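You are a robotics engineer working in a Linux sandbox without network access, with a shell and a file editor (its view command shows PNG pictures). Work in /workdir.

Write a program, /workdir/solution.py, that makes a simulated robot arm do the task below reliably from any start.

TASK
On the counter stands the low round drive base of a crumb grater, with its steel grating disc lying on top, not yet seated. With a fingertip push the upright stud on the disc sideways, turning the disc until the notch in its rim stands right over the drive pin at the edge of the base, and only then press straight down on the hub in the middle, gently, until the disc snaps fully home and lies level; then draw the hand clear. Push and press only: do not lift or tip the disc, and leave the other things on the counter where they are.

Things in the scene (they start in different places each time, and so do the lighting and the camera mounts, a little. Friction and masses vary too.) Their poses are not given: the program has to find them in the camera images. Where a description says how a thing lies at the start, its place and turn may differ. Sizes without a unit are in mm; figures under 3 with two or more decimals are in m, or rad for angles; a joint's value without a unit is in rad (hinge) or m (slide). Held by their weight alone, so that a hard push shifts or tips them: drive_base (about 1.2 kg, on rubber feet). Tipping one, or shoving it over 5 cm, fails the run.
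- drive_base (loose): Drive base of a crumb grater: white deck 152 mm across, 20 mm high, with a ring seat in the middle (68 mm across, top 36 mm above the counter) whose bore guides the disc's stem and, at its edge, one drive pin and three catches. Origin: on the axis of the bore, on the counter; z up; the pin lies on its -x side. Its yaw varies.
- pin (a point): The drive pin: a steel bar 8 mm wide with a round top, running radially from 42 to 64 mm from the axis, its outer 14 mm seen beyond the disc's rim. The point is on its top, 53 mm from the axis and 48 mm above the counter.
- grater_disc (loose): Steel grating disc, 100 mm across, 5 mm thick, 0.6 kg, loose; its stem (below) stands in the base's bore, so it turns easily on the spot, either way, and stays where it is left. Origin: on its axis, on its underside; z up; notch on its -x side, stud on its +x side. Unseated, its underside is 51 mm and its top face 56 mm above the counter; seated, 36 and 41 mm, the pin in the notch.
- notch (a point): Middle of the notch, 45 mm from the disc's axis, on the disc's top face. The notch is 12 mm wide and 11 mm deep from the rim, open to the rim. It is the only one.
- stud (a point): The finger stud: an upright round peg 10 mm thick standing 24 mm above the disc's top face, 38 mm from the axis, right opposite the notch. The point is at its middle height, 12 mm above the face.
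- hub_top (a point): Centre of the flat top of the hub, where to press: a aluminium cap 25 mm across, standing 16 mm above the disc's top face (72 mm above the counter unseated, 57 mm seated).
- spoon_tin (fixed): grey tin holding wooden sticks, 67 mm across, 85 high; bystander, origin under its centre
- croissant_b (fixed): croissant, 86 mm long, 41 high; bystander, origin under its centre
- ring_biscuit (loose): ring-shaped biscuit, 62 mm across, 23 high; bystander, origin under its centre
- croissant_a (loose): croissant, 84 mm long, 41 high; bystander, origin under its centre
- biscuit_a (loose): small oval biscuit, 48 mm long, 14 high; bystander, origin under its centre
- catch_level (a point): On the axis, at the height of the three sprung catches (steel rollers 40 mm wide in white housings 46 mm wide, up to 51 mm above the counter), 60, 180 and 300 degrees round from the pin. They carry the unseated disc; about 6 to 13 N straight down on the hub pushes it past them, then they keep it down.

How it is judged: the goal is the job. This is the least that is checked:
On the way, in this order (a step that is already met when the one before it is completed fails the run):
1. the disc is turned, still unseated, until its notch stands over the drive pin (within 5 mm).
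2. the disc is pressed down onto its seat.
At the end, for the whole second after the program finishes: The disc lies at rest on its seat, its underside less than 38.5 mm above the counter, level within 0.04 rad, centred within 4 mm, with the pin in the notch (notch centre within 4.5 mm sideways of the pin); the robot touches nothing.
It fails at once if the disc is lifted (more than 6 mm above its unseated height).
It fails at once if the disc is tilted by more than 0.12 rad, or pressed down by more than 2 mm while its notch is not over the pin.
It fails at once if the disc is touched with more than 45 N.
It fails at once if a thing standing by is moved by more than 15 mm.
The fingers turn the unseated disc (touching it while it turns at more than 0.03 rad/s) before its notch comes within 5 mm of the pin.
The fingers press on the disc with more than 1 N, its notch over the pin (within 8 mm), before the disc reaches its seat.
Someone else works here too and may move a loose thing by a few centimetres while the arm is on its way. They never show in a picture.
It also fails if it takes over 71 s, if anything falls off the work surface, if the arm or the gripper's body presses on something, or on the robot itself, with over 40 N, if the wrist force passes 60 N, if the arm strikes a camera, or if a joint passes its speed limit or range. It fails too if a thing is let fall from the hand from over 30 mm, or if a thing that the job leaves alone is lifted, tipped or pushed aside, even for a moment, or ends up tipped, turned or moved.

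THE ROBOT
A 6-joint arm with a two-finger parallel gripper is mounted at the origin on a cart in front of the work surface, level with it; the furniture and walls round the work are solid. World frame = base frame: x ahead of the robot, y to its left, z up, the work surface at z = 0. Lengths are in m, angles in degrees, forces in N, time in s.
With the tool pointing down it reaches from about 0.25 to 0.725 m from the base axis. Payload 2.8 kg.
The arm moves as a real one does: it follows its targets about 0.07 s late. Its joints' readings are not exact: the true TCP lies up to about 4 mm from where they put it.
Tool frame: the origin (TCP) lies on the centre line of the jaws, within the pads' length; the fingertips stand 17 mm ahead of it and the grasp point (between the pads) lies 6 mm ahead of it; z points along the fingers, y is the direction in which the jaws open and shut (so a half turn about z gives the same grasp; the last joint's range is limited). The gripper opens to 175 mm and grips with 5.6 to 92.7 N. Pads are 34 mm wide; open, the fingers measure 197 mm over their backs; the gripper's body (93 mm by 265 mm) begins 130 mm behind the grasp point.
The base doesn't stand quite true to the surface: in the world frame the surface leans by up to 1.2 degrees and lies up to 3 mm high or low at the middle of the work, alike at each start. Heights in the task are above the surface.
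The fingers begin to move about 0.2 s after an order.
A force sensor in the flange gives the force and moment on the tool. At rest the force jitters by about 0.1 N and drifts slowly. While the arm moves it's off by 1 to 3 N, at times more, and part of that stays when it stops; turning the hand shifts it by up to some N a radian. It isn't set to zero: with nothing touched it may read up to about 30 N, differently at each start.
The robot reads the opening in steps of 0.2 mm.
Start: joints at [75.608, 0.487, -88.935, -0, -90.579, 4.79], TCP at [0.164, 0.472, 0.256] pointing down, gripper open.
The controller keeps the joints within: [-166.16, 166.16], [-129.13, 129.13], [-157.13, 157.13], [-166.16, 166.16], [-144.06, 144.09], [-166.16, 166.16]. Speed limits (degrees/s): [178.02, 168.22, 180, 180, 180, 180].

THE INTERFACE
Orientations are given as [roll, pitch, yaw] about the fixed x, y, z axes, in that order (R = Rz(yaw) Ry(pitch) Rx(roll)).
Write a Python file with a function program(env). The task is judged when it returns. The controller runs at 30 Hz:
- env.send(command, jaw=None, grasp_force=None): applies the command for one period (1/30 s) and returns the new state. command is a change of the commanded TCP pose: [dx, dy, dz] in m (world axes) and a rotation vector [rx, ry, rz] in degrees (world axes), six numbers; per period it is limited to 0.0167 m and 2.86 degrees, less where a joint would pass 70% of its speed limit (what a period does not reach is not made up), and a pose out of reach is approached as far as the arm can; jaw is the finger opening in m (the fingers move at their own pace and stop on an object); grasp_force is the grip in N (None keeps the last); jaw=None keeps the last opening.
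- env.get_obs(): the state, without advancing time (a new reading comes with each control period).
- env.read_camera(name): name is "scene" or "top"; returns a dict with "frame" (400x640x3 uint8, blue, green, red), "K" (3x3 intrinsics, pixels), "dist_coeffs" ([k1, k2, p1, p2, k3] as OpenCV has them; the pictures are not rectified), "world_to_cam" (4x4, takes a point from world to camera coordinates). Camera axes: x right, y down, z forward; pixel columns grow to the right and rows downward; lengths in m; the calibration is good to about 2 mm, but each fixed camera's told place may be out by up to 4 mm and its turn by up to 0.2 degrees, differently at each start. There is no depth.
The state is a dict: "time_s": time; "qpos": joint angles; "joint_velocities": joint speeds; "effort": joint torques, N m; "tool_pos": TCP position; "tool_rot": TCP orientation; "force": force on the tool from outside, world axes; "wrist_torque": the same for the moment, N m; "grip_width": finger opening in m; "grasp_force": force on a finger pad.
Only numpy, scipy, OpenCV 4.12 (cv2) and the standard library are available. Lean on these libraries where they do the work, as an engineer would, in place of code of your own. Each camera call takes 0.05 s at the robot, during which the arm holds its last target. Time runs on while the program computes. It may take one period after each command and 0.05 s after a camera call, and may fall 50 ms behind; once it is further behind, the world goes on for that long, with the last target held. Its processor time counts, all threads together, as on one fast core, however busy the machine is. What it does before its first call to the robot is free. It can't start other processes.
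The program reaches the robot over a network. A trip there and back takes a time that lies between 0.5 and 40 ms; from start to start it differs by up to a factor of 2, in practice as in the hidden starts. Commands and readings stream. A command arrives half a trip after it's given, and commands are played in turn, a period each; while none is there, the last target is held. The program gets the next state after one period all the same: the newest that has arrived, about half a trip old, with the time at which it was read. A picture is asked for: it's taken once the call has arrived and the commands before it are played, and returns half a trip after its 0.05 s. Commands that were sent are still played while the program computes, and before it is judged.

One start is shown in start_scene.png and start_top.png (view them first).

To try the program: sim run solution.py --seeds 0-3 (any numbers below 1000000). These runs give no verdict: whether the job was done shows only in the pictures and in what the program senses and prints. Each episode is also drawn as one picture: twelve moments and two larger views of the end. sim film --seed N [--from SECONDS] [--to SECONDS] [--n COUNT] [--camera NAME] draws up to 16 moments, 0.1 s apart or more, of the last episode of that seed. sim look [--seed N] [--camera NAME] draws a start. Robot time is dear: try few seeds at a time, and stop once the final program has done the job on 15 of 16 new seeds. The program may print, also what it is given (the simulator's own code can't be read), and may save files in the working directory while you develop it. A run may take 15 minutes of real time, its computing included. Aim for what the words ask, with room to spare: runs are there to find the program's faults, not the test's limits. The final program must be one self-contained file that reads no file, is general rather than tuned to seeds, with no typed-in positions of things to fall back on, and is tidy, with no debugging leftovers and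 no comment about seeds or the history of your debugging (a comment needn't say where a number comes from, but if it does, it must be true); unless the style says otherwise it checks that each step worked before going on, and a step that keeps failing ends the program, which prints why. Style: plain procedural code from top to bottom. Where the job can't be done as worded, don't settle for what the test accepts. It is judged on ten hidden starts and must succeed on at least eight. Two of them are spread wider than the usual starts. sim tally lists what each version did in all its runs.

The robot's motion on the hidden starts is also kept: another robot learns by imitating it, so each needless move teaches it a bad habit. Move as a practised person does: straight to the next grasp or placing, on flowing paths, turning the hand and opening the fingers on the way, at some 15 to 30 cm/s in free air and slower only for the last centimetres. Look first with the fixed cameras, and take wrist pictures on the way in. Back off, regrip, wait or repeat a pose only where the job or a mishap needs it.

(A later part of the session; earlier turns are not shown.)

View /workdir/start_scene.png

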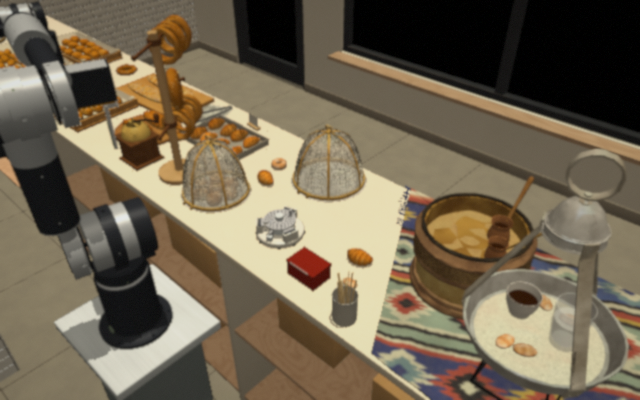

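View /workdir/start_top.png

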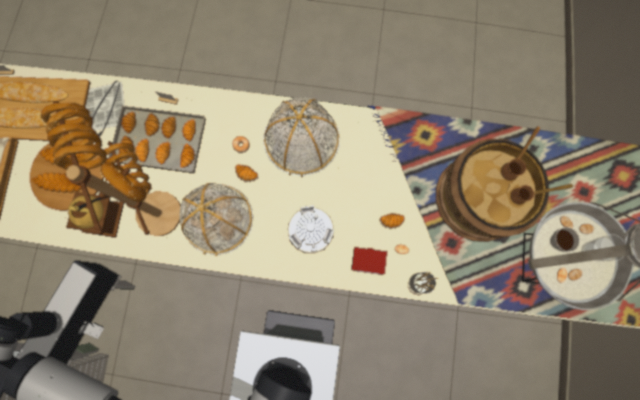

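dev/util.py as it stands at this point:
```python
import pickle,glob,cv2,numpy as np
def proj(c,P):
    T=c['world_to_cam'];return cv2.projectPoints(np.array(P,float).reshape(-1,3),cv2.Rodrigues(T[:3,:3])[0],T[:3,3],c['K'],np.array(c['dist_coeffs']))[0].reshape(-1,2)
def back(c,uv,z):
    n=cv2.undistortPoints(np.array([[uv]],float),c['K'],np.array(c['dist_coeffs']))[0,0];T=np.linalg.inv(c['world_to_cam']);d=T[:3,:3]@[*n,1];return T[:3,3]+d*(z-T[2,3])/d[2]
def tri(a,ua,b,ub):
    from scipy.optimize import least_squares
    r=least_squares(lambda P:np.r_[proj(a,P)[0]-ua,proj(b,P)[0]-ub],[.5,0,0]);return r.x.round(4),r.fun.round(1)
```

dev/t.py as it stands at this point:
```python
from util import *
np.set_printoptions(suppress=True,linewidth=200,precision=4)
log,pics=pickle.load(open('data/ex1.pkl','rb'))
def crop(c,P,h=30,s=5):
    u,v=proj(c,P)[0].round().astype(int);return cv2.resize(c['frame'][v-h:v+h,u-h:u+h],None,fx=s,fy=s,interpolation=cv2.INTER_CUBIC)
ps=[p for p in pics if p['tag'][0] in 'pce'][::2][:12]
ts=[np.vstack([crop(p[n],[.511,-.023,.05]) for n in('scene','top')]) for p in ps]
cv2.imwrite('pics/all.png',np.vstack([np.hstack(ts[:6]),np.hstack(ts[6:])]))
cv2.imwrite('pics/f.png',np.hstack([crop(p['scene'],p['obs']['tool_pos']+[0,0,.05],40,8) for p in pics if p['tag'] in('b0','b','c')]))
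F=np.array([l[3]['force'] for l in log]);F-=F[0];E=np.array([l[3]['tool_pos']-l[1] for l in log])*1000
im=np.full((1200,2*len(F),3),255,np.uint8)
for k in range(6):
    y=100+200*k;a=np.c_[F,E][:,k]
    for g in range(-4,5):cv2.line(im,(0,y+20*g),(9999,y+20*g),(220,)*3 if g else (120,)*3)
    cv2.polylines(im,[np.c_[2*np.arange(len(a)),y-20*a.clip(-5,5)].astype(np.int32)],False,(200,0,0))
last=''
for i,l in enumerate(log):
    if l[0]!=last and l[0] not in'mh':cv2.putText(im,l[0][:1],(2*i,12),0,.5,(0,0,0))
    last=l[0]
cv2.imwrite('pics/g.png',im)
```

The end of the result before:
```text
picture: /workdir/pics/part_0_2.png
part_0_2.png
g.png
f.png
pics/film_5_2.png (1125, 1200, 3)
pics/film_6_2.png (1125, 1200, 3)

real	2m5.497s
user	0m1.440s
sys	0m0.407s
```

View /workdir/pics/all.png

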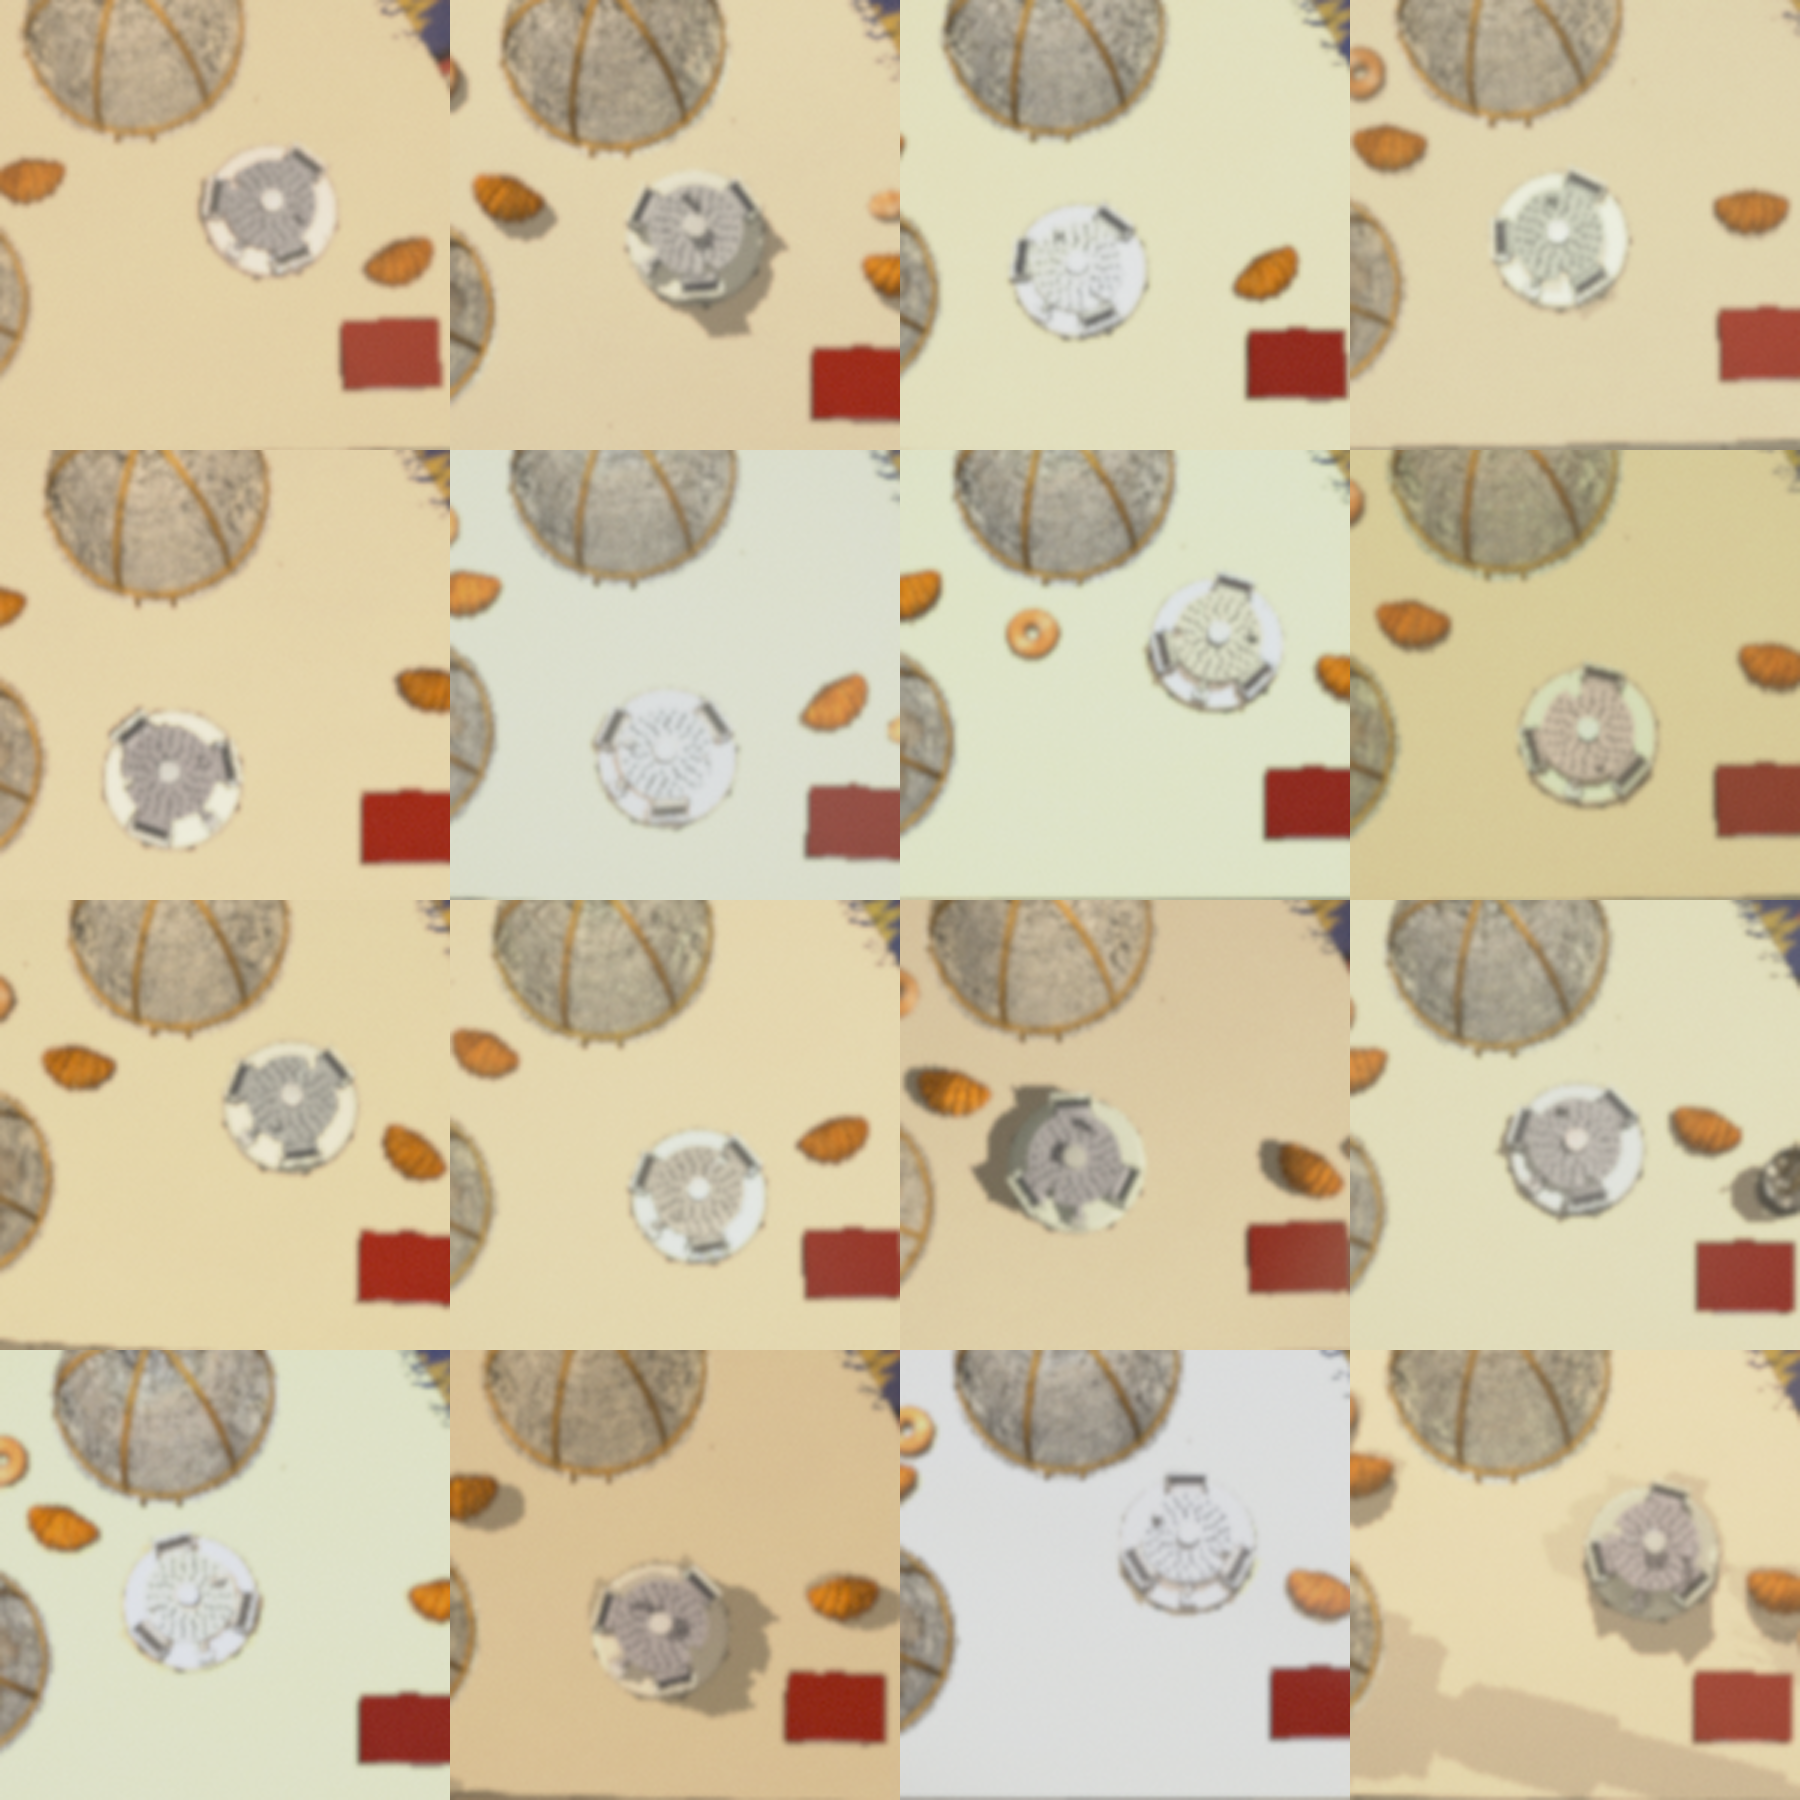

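```bash
cd /workdir; cat > dev/ex2.py <<'E'
import numpy as np, pickle, time
def program(env):
    o=env.get_obs(); p=o['tool_pos'].copy(); p0=p.copy(); pics=[]
    def pic(): pics.append(dict(obs=env.get_obs(),scene=env.read_camera('scene'),top=env.read_camera('top')))
    pic()
    for i in range(1,101):
        s=i/100;s=s*s*(3-2*s)
        q=(1-s)**2*p0+2*s*(1-s)*np.array([.28,.03,.26])+s*s*np.array([.55,-.04,.115])
        env.send([*(q-p),0,0,-.2],jaw=0);p=q
        if i%10==0:pic()
    for i in range(20):env.send([0]*6)
    pic()
    n='/workdir/data/a_%d.pkl'%time.time_ns();print(n)
    pickle.dump(pics,open(n,'wb'))
E
sim run dev/ex2.py --seeds 10-15 > o.txt; awk '/^seed [0-9]+:/{s=$2+0} /data\/a_/{system("mv "$1" data/a"s".pkl")}' o.txt; grep -E "peaks|ran" o.txt
cat > dev/t.py <<'E'
from util import *
rows=[]
for s in range(10,16):
    pics=pickle.load(open(f'data/a{s}.pkl','rb'))
    rows.append(np.hstack([p['scene']['frame'][140:290,230:380] for p in pics]))
    rows.append(np.hstack([p['top']['frame'][130:280,235:385] for p in pics]))
print([(round(p['obs']['time_s'],1),p['obs']['tool_pos'].round(2)) for p in pics])
cv2.imwrite('pics/all.png',np.vstack(rows))
im=cv2.imread('pics/part_0_2.png');print(im.shape)
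im=cv2.imread('pics/film_5_2.png')
cv2.imwrite('pics/f.png',cv2.resize(np.hstack([im[905:965,253:313],im[885:945,826:886]]),None,fx=14,fy=14,interpolation=cv2.INTER_NEAREST))
E
python3 dev/t.py
```

View /workdir/pics/all.png

View /workdir/pics/f.png

```text
seed 10: ran (6.77 s)
  peaks (forces smoothed over 0.04 s; joint_speed as a share of its limit): {'wrist_N': 5.36, 'joint_speed': 0.3}
seed 11: ran (6.92 s)
  peaks (forces smoothed over 0.04 s; joint_speed as a share of its limit): {'wrist_N': 5.44, 'joint_speed': 0.3}
seed 12: ran (6.83 s)
  peaks (forces smoothed over 0.04 s; joint_speed as a share of its limit): {'wrist_N': 5.45, 'joint_speed': 0.3}
seed 13: ran (6.87 s)
  peaks (forces smoothed over 0.04 s; joint_speed as a share of its limit): {'wrist_N': 5.45, 'joint_speed': 0.3}
seed 14: ran (6.8 s)
  peaks (forces smoothed over 0.04 s; joint_speed as a share of its limit): {'wrist_N': 5.36, 'joint_speed': 0.3}
seed 15: ran (6.82 s)
  peaks (forces smoothed over 0.04 s; joint_speed as a share of its limit): {'wrist_N': 5.37, 'joint_speed': 0.3}
[(0.0, array([0.16, 0.47, 0.25])), (0.5, array([0.17, 0.46, 0.25])), (0.9, array([0.18, 0.4 , 0.25])), (1.4, array([0.21, 0.32, 0.25])), (1.8, array([0.25, 0.23, 0.24])), (2.3, array([0.3 , 0.14, 0.23])), (2.8, array([0.36, 0.07, 0.21])), (3.2, array([0.42, 0.02, 0.18])), (3.7, array([ 0.48, -0.01,  0.15])), (4.1, array([ 0.53, -0.03,  0.13])), (4.6, array([ 0.55, -0.04,  0.12])), (5.4, array([ 0.55, -0.04,  0.12]))]
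(450, 1200, 3)
```

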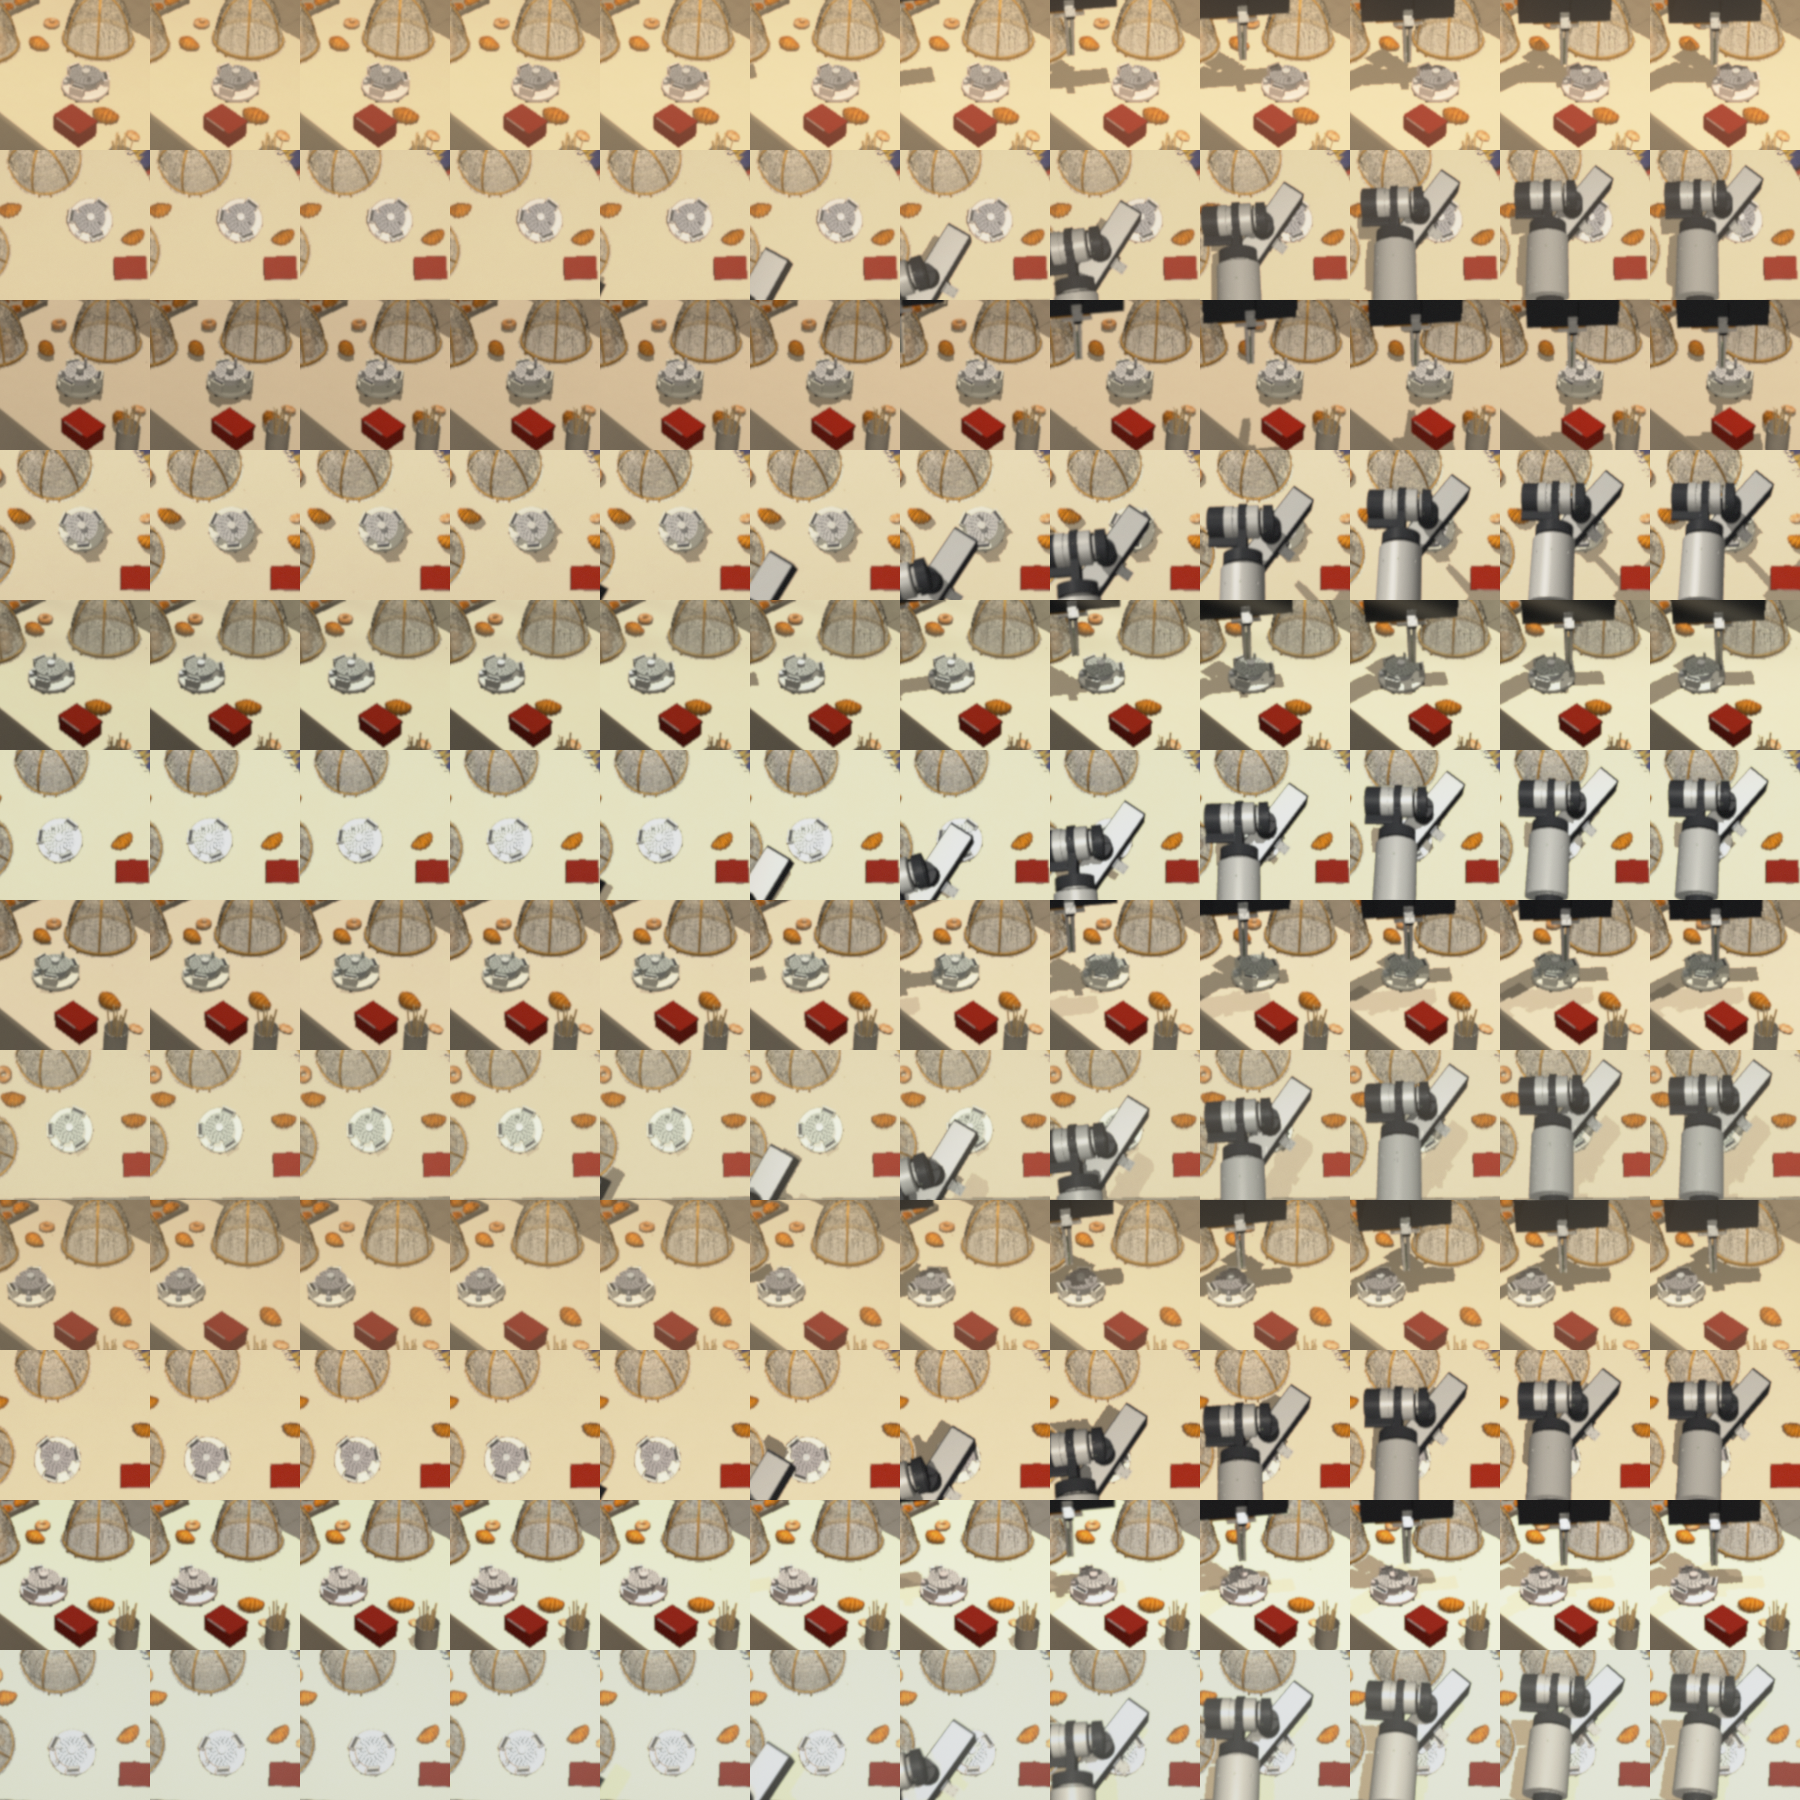

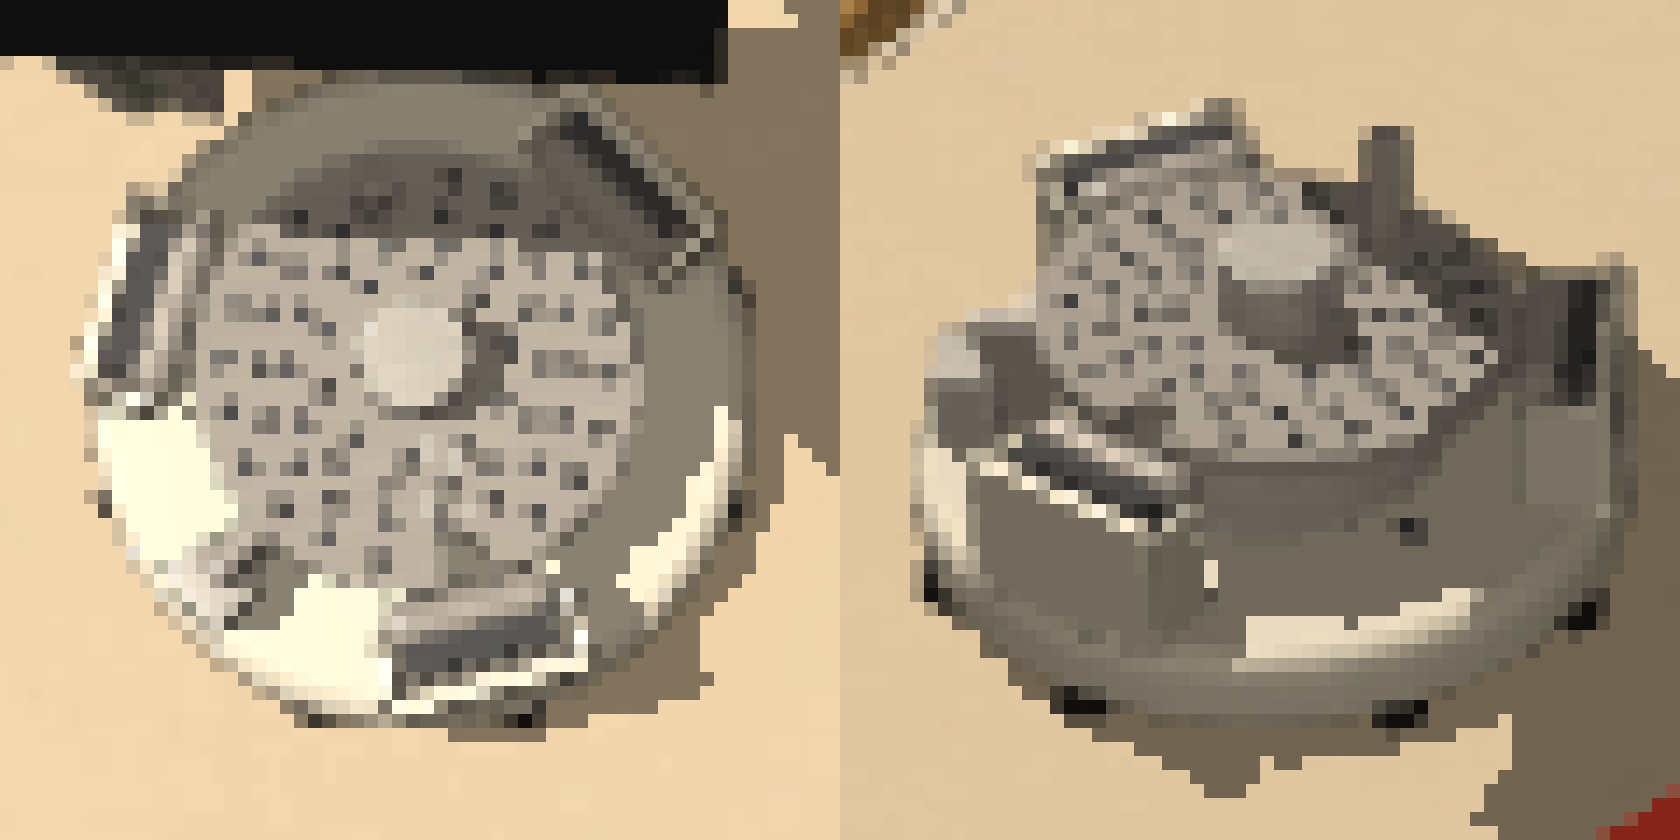

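```bash
cd /workdir; (for s in $(seq 26 49); do for c in top scene; do f=$(sim look --seed $s --camera $c | awk '{print $2}'); mv $f looks/${c}_$s.png; done; done)
cat > dev/mkset.py <<'E'
# offline picture set; 'sim look' pictures get an approximate pose by registration with a calibrated start
from util import *
S={}
for f,s in zip(sorted(glob.glob('data/g_*.pkl')),(2,1,0,3)):
    d=pickle.load(open(f,'rb'));S[s]={n:d[n][0] for n in('scene','top')}
for s in range(10,16):
    d=pickle.load(open(f'data/a{s}.pkl','rb'))[0];S[s]={n:d[n] for n in('scene','top')}
def prep(im):
    g=np.log(im.astype(np.float32).mean(2)+20);return g-cv2.GaussianBlur(g,(0,0),4)
sift=cv2.SIFT_create()
def reg(ref,im):
    ka,da=sift.detectAndCompute(ref['frame'],None);kb,db=sift.detectAndCompute(im,None)
    m=[a for a,b in cv2.BFMatcher().knnMatch(da,db,k=2) if a.distance<.8*b.distance]
    H,_=cv2.findHomography(np.float32([ka[x.queryIdx].pt for x in m]),np.float32([kb[x.trainIdx].pt for x in m]),cv2.RANSAC,3)
    w=cv2.warpPerspective(im,H,(640,400),flags=cv2.WARP_INVERSE_MAP|cv2.INTER_CUBIC)
    u8=lambda i:np.uint8(np.clip(prep(i)*300+128,0,255))
    P=[[.72,.42,.02],[.72,.55,.02],[.8,.45,.02],[.8,.55,.02],[.9,.5,.02],[.42,-.22,.05],[.42,-.55,0],[.48,-.5,0],[.55,-.45,0],[.9,-.3,0],[.85,-.35,0],[.78,-.36,0],[.92,-.42,0],[.4,-.62,0],[.42,-.68,0],[.49,.5,.01]]
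    P=np.array(P);a=proj(ref,P).astype(np.float32)
    b,st,_=cv2.calcOpticalFlowPyrLK(u8(ref['frame']),u8(w),a,None,winSize=(31,31),maxLevel=1)
    b=cv2.perspectiveTransform(b[None],H)[0]
    from scipy.optimize import least_squares
    def cam(x):
        T=np.eye(4);T[:3,:3]=cv2.Rodrigues(x[:3])[0];T[:3,3]=x[3:];return dict(ref,frame=im,world_to_cam=T@ref['world_to_cam'])
    r=least_squares(lambda x:np.r_[(proj(cam(x),P)-b).ravel(),x[3:]*15],np.zeros(6),loss='soft_l1',f_scale=.3)
    return cam(r.x)
for s in range(16,50): S[s]={n:reg(S[12][n],cv2.imread(f'looks/{n}_{s}.png')) for n in('scene','top')}
for s in(10,11,13):
    for n in('scene','top'):print(proj(reg(S[12][n],S[s][n]['frame']),[.53,-.03,.05])-proj(S[s][n],[.53,-.03,.05]))
pickle.dump(S,open('data/set.pkl','wb'))
E
python3 dev/mkset.py
cat > dev/avg.py <<'E'
from util import *
from scipy.optimize import minimize
from scipy.ndimage import map_coordinates as mc
S=pickle.load(open('data/set.pkl','rb'))
def rect(c,x,y,z,yaw,h,res):
    g=np.arange(-h,h+1e-9,res);X,Y=np.meshgrid(g,-g);w=(X+1j*Y)*np.exp(1j*yaw)+x+1j*y
    uv=proj(c,np.c_[w.real.ravel(),w.imag.ravel(),np.full(w.size,z)]).reshape(*w.shape,2).astype(np.float32)
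    return cv2.remap(c['frame'],uv,None,cv2.INTER_CUBIC)
g=np.arange(-40,41)*.002;X,Y=np.meshgrid(g,-g)
def T(yaw):
    t=np.zeros(X.shape,np.float32)
    for k in range(3):
        w=(X+1j*Y)*np.exp(-1j*(yaw+k*2*np.pi/3));t-=(abs(w.real-.062)<.004)&(abs(w.imag)<.02)
    return cv2.GaussianBlur(t,(0,0),1.5)-cv2.GaussianBlur(t,(0,0),3)
Ts=[T(np.radians(a)) for a in range(-60,60,2)]
acc=[];out={}
for s,d in S.items():
    im=np.log(rect(d['top'],.53,-.03,.05,0,.24,.002).mean(2).astype(np.float32)+10);im-=cv2.GaussianBlur(im,(0,0),4)
    R=np.array([cv2.matchTemplate(im,t,cv2.TM_CCOEFF_NORMED) for t in Ts]);k,i,j=np.unravel_index(R.argmax(),R.shape)
    x,y,yaw=.53-.24+(j+40)*.002,-.03+.24-(i+40)*.002,-60+2*k;b=R.max();R[:,max(i-8,0):i+8,max(j-8,0):j+8]=0
    print(s,round(x,3),round(y,3),yaw,round(b,2),round(R.max(),2),'dome',round(np.hypot(x-.785,y-.045),3));out[s]=(x,y,np.radians(yaw))
    acc.append(rect(d['top'],x,y,.05,np.radians(yaw),.09,.0002))
im=np.mean(acc,0);im=np.uint8(np.clip((im-80)*1.6,0,255))
for v in range(0,901,50):cv2.line(im,(v,440),(v,460),(0,0,255));cv2.line(im,(750,v),(770,v),(0,0,255))
cv2.imwrite('pics/f.png',im);pickle.dump(out,open('data/coarse.pkl','wb'))
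t=[]
for s in list(S)[4:29]:
    c=S[s]['scene'];u,v=proj(c,[*out[s][:2],.035])[0].round().astype(int);t.append(cv2.resize(c['frame'][v-26:v+26,u-30:u+30],None,fx=6,fy=6,interpolation=cv2.INTER_CUBIC))
cv2.imwrite('pics/all.png',np.vstack([np.hstack(t[i:i+5]) for i in range(0,25,5)]))
E
python3 dev/avg.py
```

View /workdir/pics/f.png

View /workdir/pics/all.png

```text
[[-1.12141522 -2.21361969]]
[[ 0.26035624 -0.12091538]]
[[-2.10572344  0.57390487]]
[[0.91322743 1.66270216]]
[[-1.03403954 -0.82881013]]
[[ 0.57455583 -0.69337078]]
2 0.514 -0.024 -48 0.54 0.49 dome 0.28
1 0.6 -0.046 -56 0.63 0.45 dome 0.206
0 0.552 -0.01 50 0.57 0.38 dome 0.239
3 0.548 -0.008 10 0.62 0.39 dome 0.243
10 0.594 -0.09 -40 0.58 0.48 dome 0.234
11 0.582 -0.038 -54 0.63 0.46 dome 0.219
12 0.53 0.026 -38 0.73 0.44 dome 0.256
13 0.55 0.006 -28 0.69 0.48 dome 0.238
14 0.48 0.042 42 0.72 0.43 dome 0.305
15 0.488 -0.008 -52 0.75 0.5 dome 0.302
16 0.61 -0.112 -18 0.6 0.34 dome 0.235
17 0.502 -0.028 -16 0.6 0.45 dome 0.292
18 0.604 -0.08 -48 0.67 0.49 dome 0.22
19 0.506 -0.048 -50 0.7 0.46 dome 0.294
20 0.536 0.022 2 0.58 0.32 dome 0.25
21 0.572 -0.032 -48 0.5 0.33 dome 0.226
22 0.566 0.026 18 0.74 0.37 dome 0.22
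23 0.508 -0.022 -44 0.65 0.44 dome 0.285
24 0.606 -0.074 0 0.59 0.32 dome 0.215
25 0.6 -0.116 -16 0.61 0.36 dome 0.245
26 0.572 0.036 24 0.66 0.41 dome 0.213
27 0.528 -0.008 -20 0.6 0.43 dome 0.262
28 0.526 -0.05 -54 0.64 0.44 dome 0.276
29 0.52 0.064 -28 0.77 0.53 dome 0.266
30 0.536 0.012 12 0.58 0.35 dome 0.251
31 0.594 -0.054 -4 0.46 0.33 dome 0.215
32 0.556 0.066 -20 0.69 0.32 dome 0.23
33 0.534 0.042 -28 0.63 0.53 dome 0.251
34 0.516 -0.044 18 0.61 0.37 dome 0.283
35 0.574 -0.06 52 0.61 0.3 dome 0.236
36 0.6 -0.072 -10 0.59 0.36 dome 0.219
37 0.568 0.07 22 0.6 0.35 dome 0.218
38 0.622 -0.118 14 0.55 0.3 dome 0.231
39 0.524 0.028 -22 0.78 0.53 dome 0.262
40 0.512 -0.054 -50 0.66 0.46 dome 0.29
41 0.54 0.07 38 0.64 0.37 dome 0.246
42 0.526 -0.034 22 0.53 0.37 dome 0.271
43 0.534 -0.068 38 0.71 0.41 dome 0.275
44 0.51 0.002 54 0.63 0.46 dome 0.278
45 0.504 0.032 36 0.6 0.35 dome 0.281
46 0.57 -0.026 14 0.67 0.36 dome 0.226
47 0.536 -0.08 -46 0.73 0.48 dome 0.279
48 0.542 0.022 22 0.58 0.32 dome 0.244
49 0.498 0.04 14 0.67 0.36 dome 0.287
```

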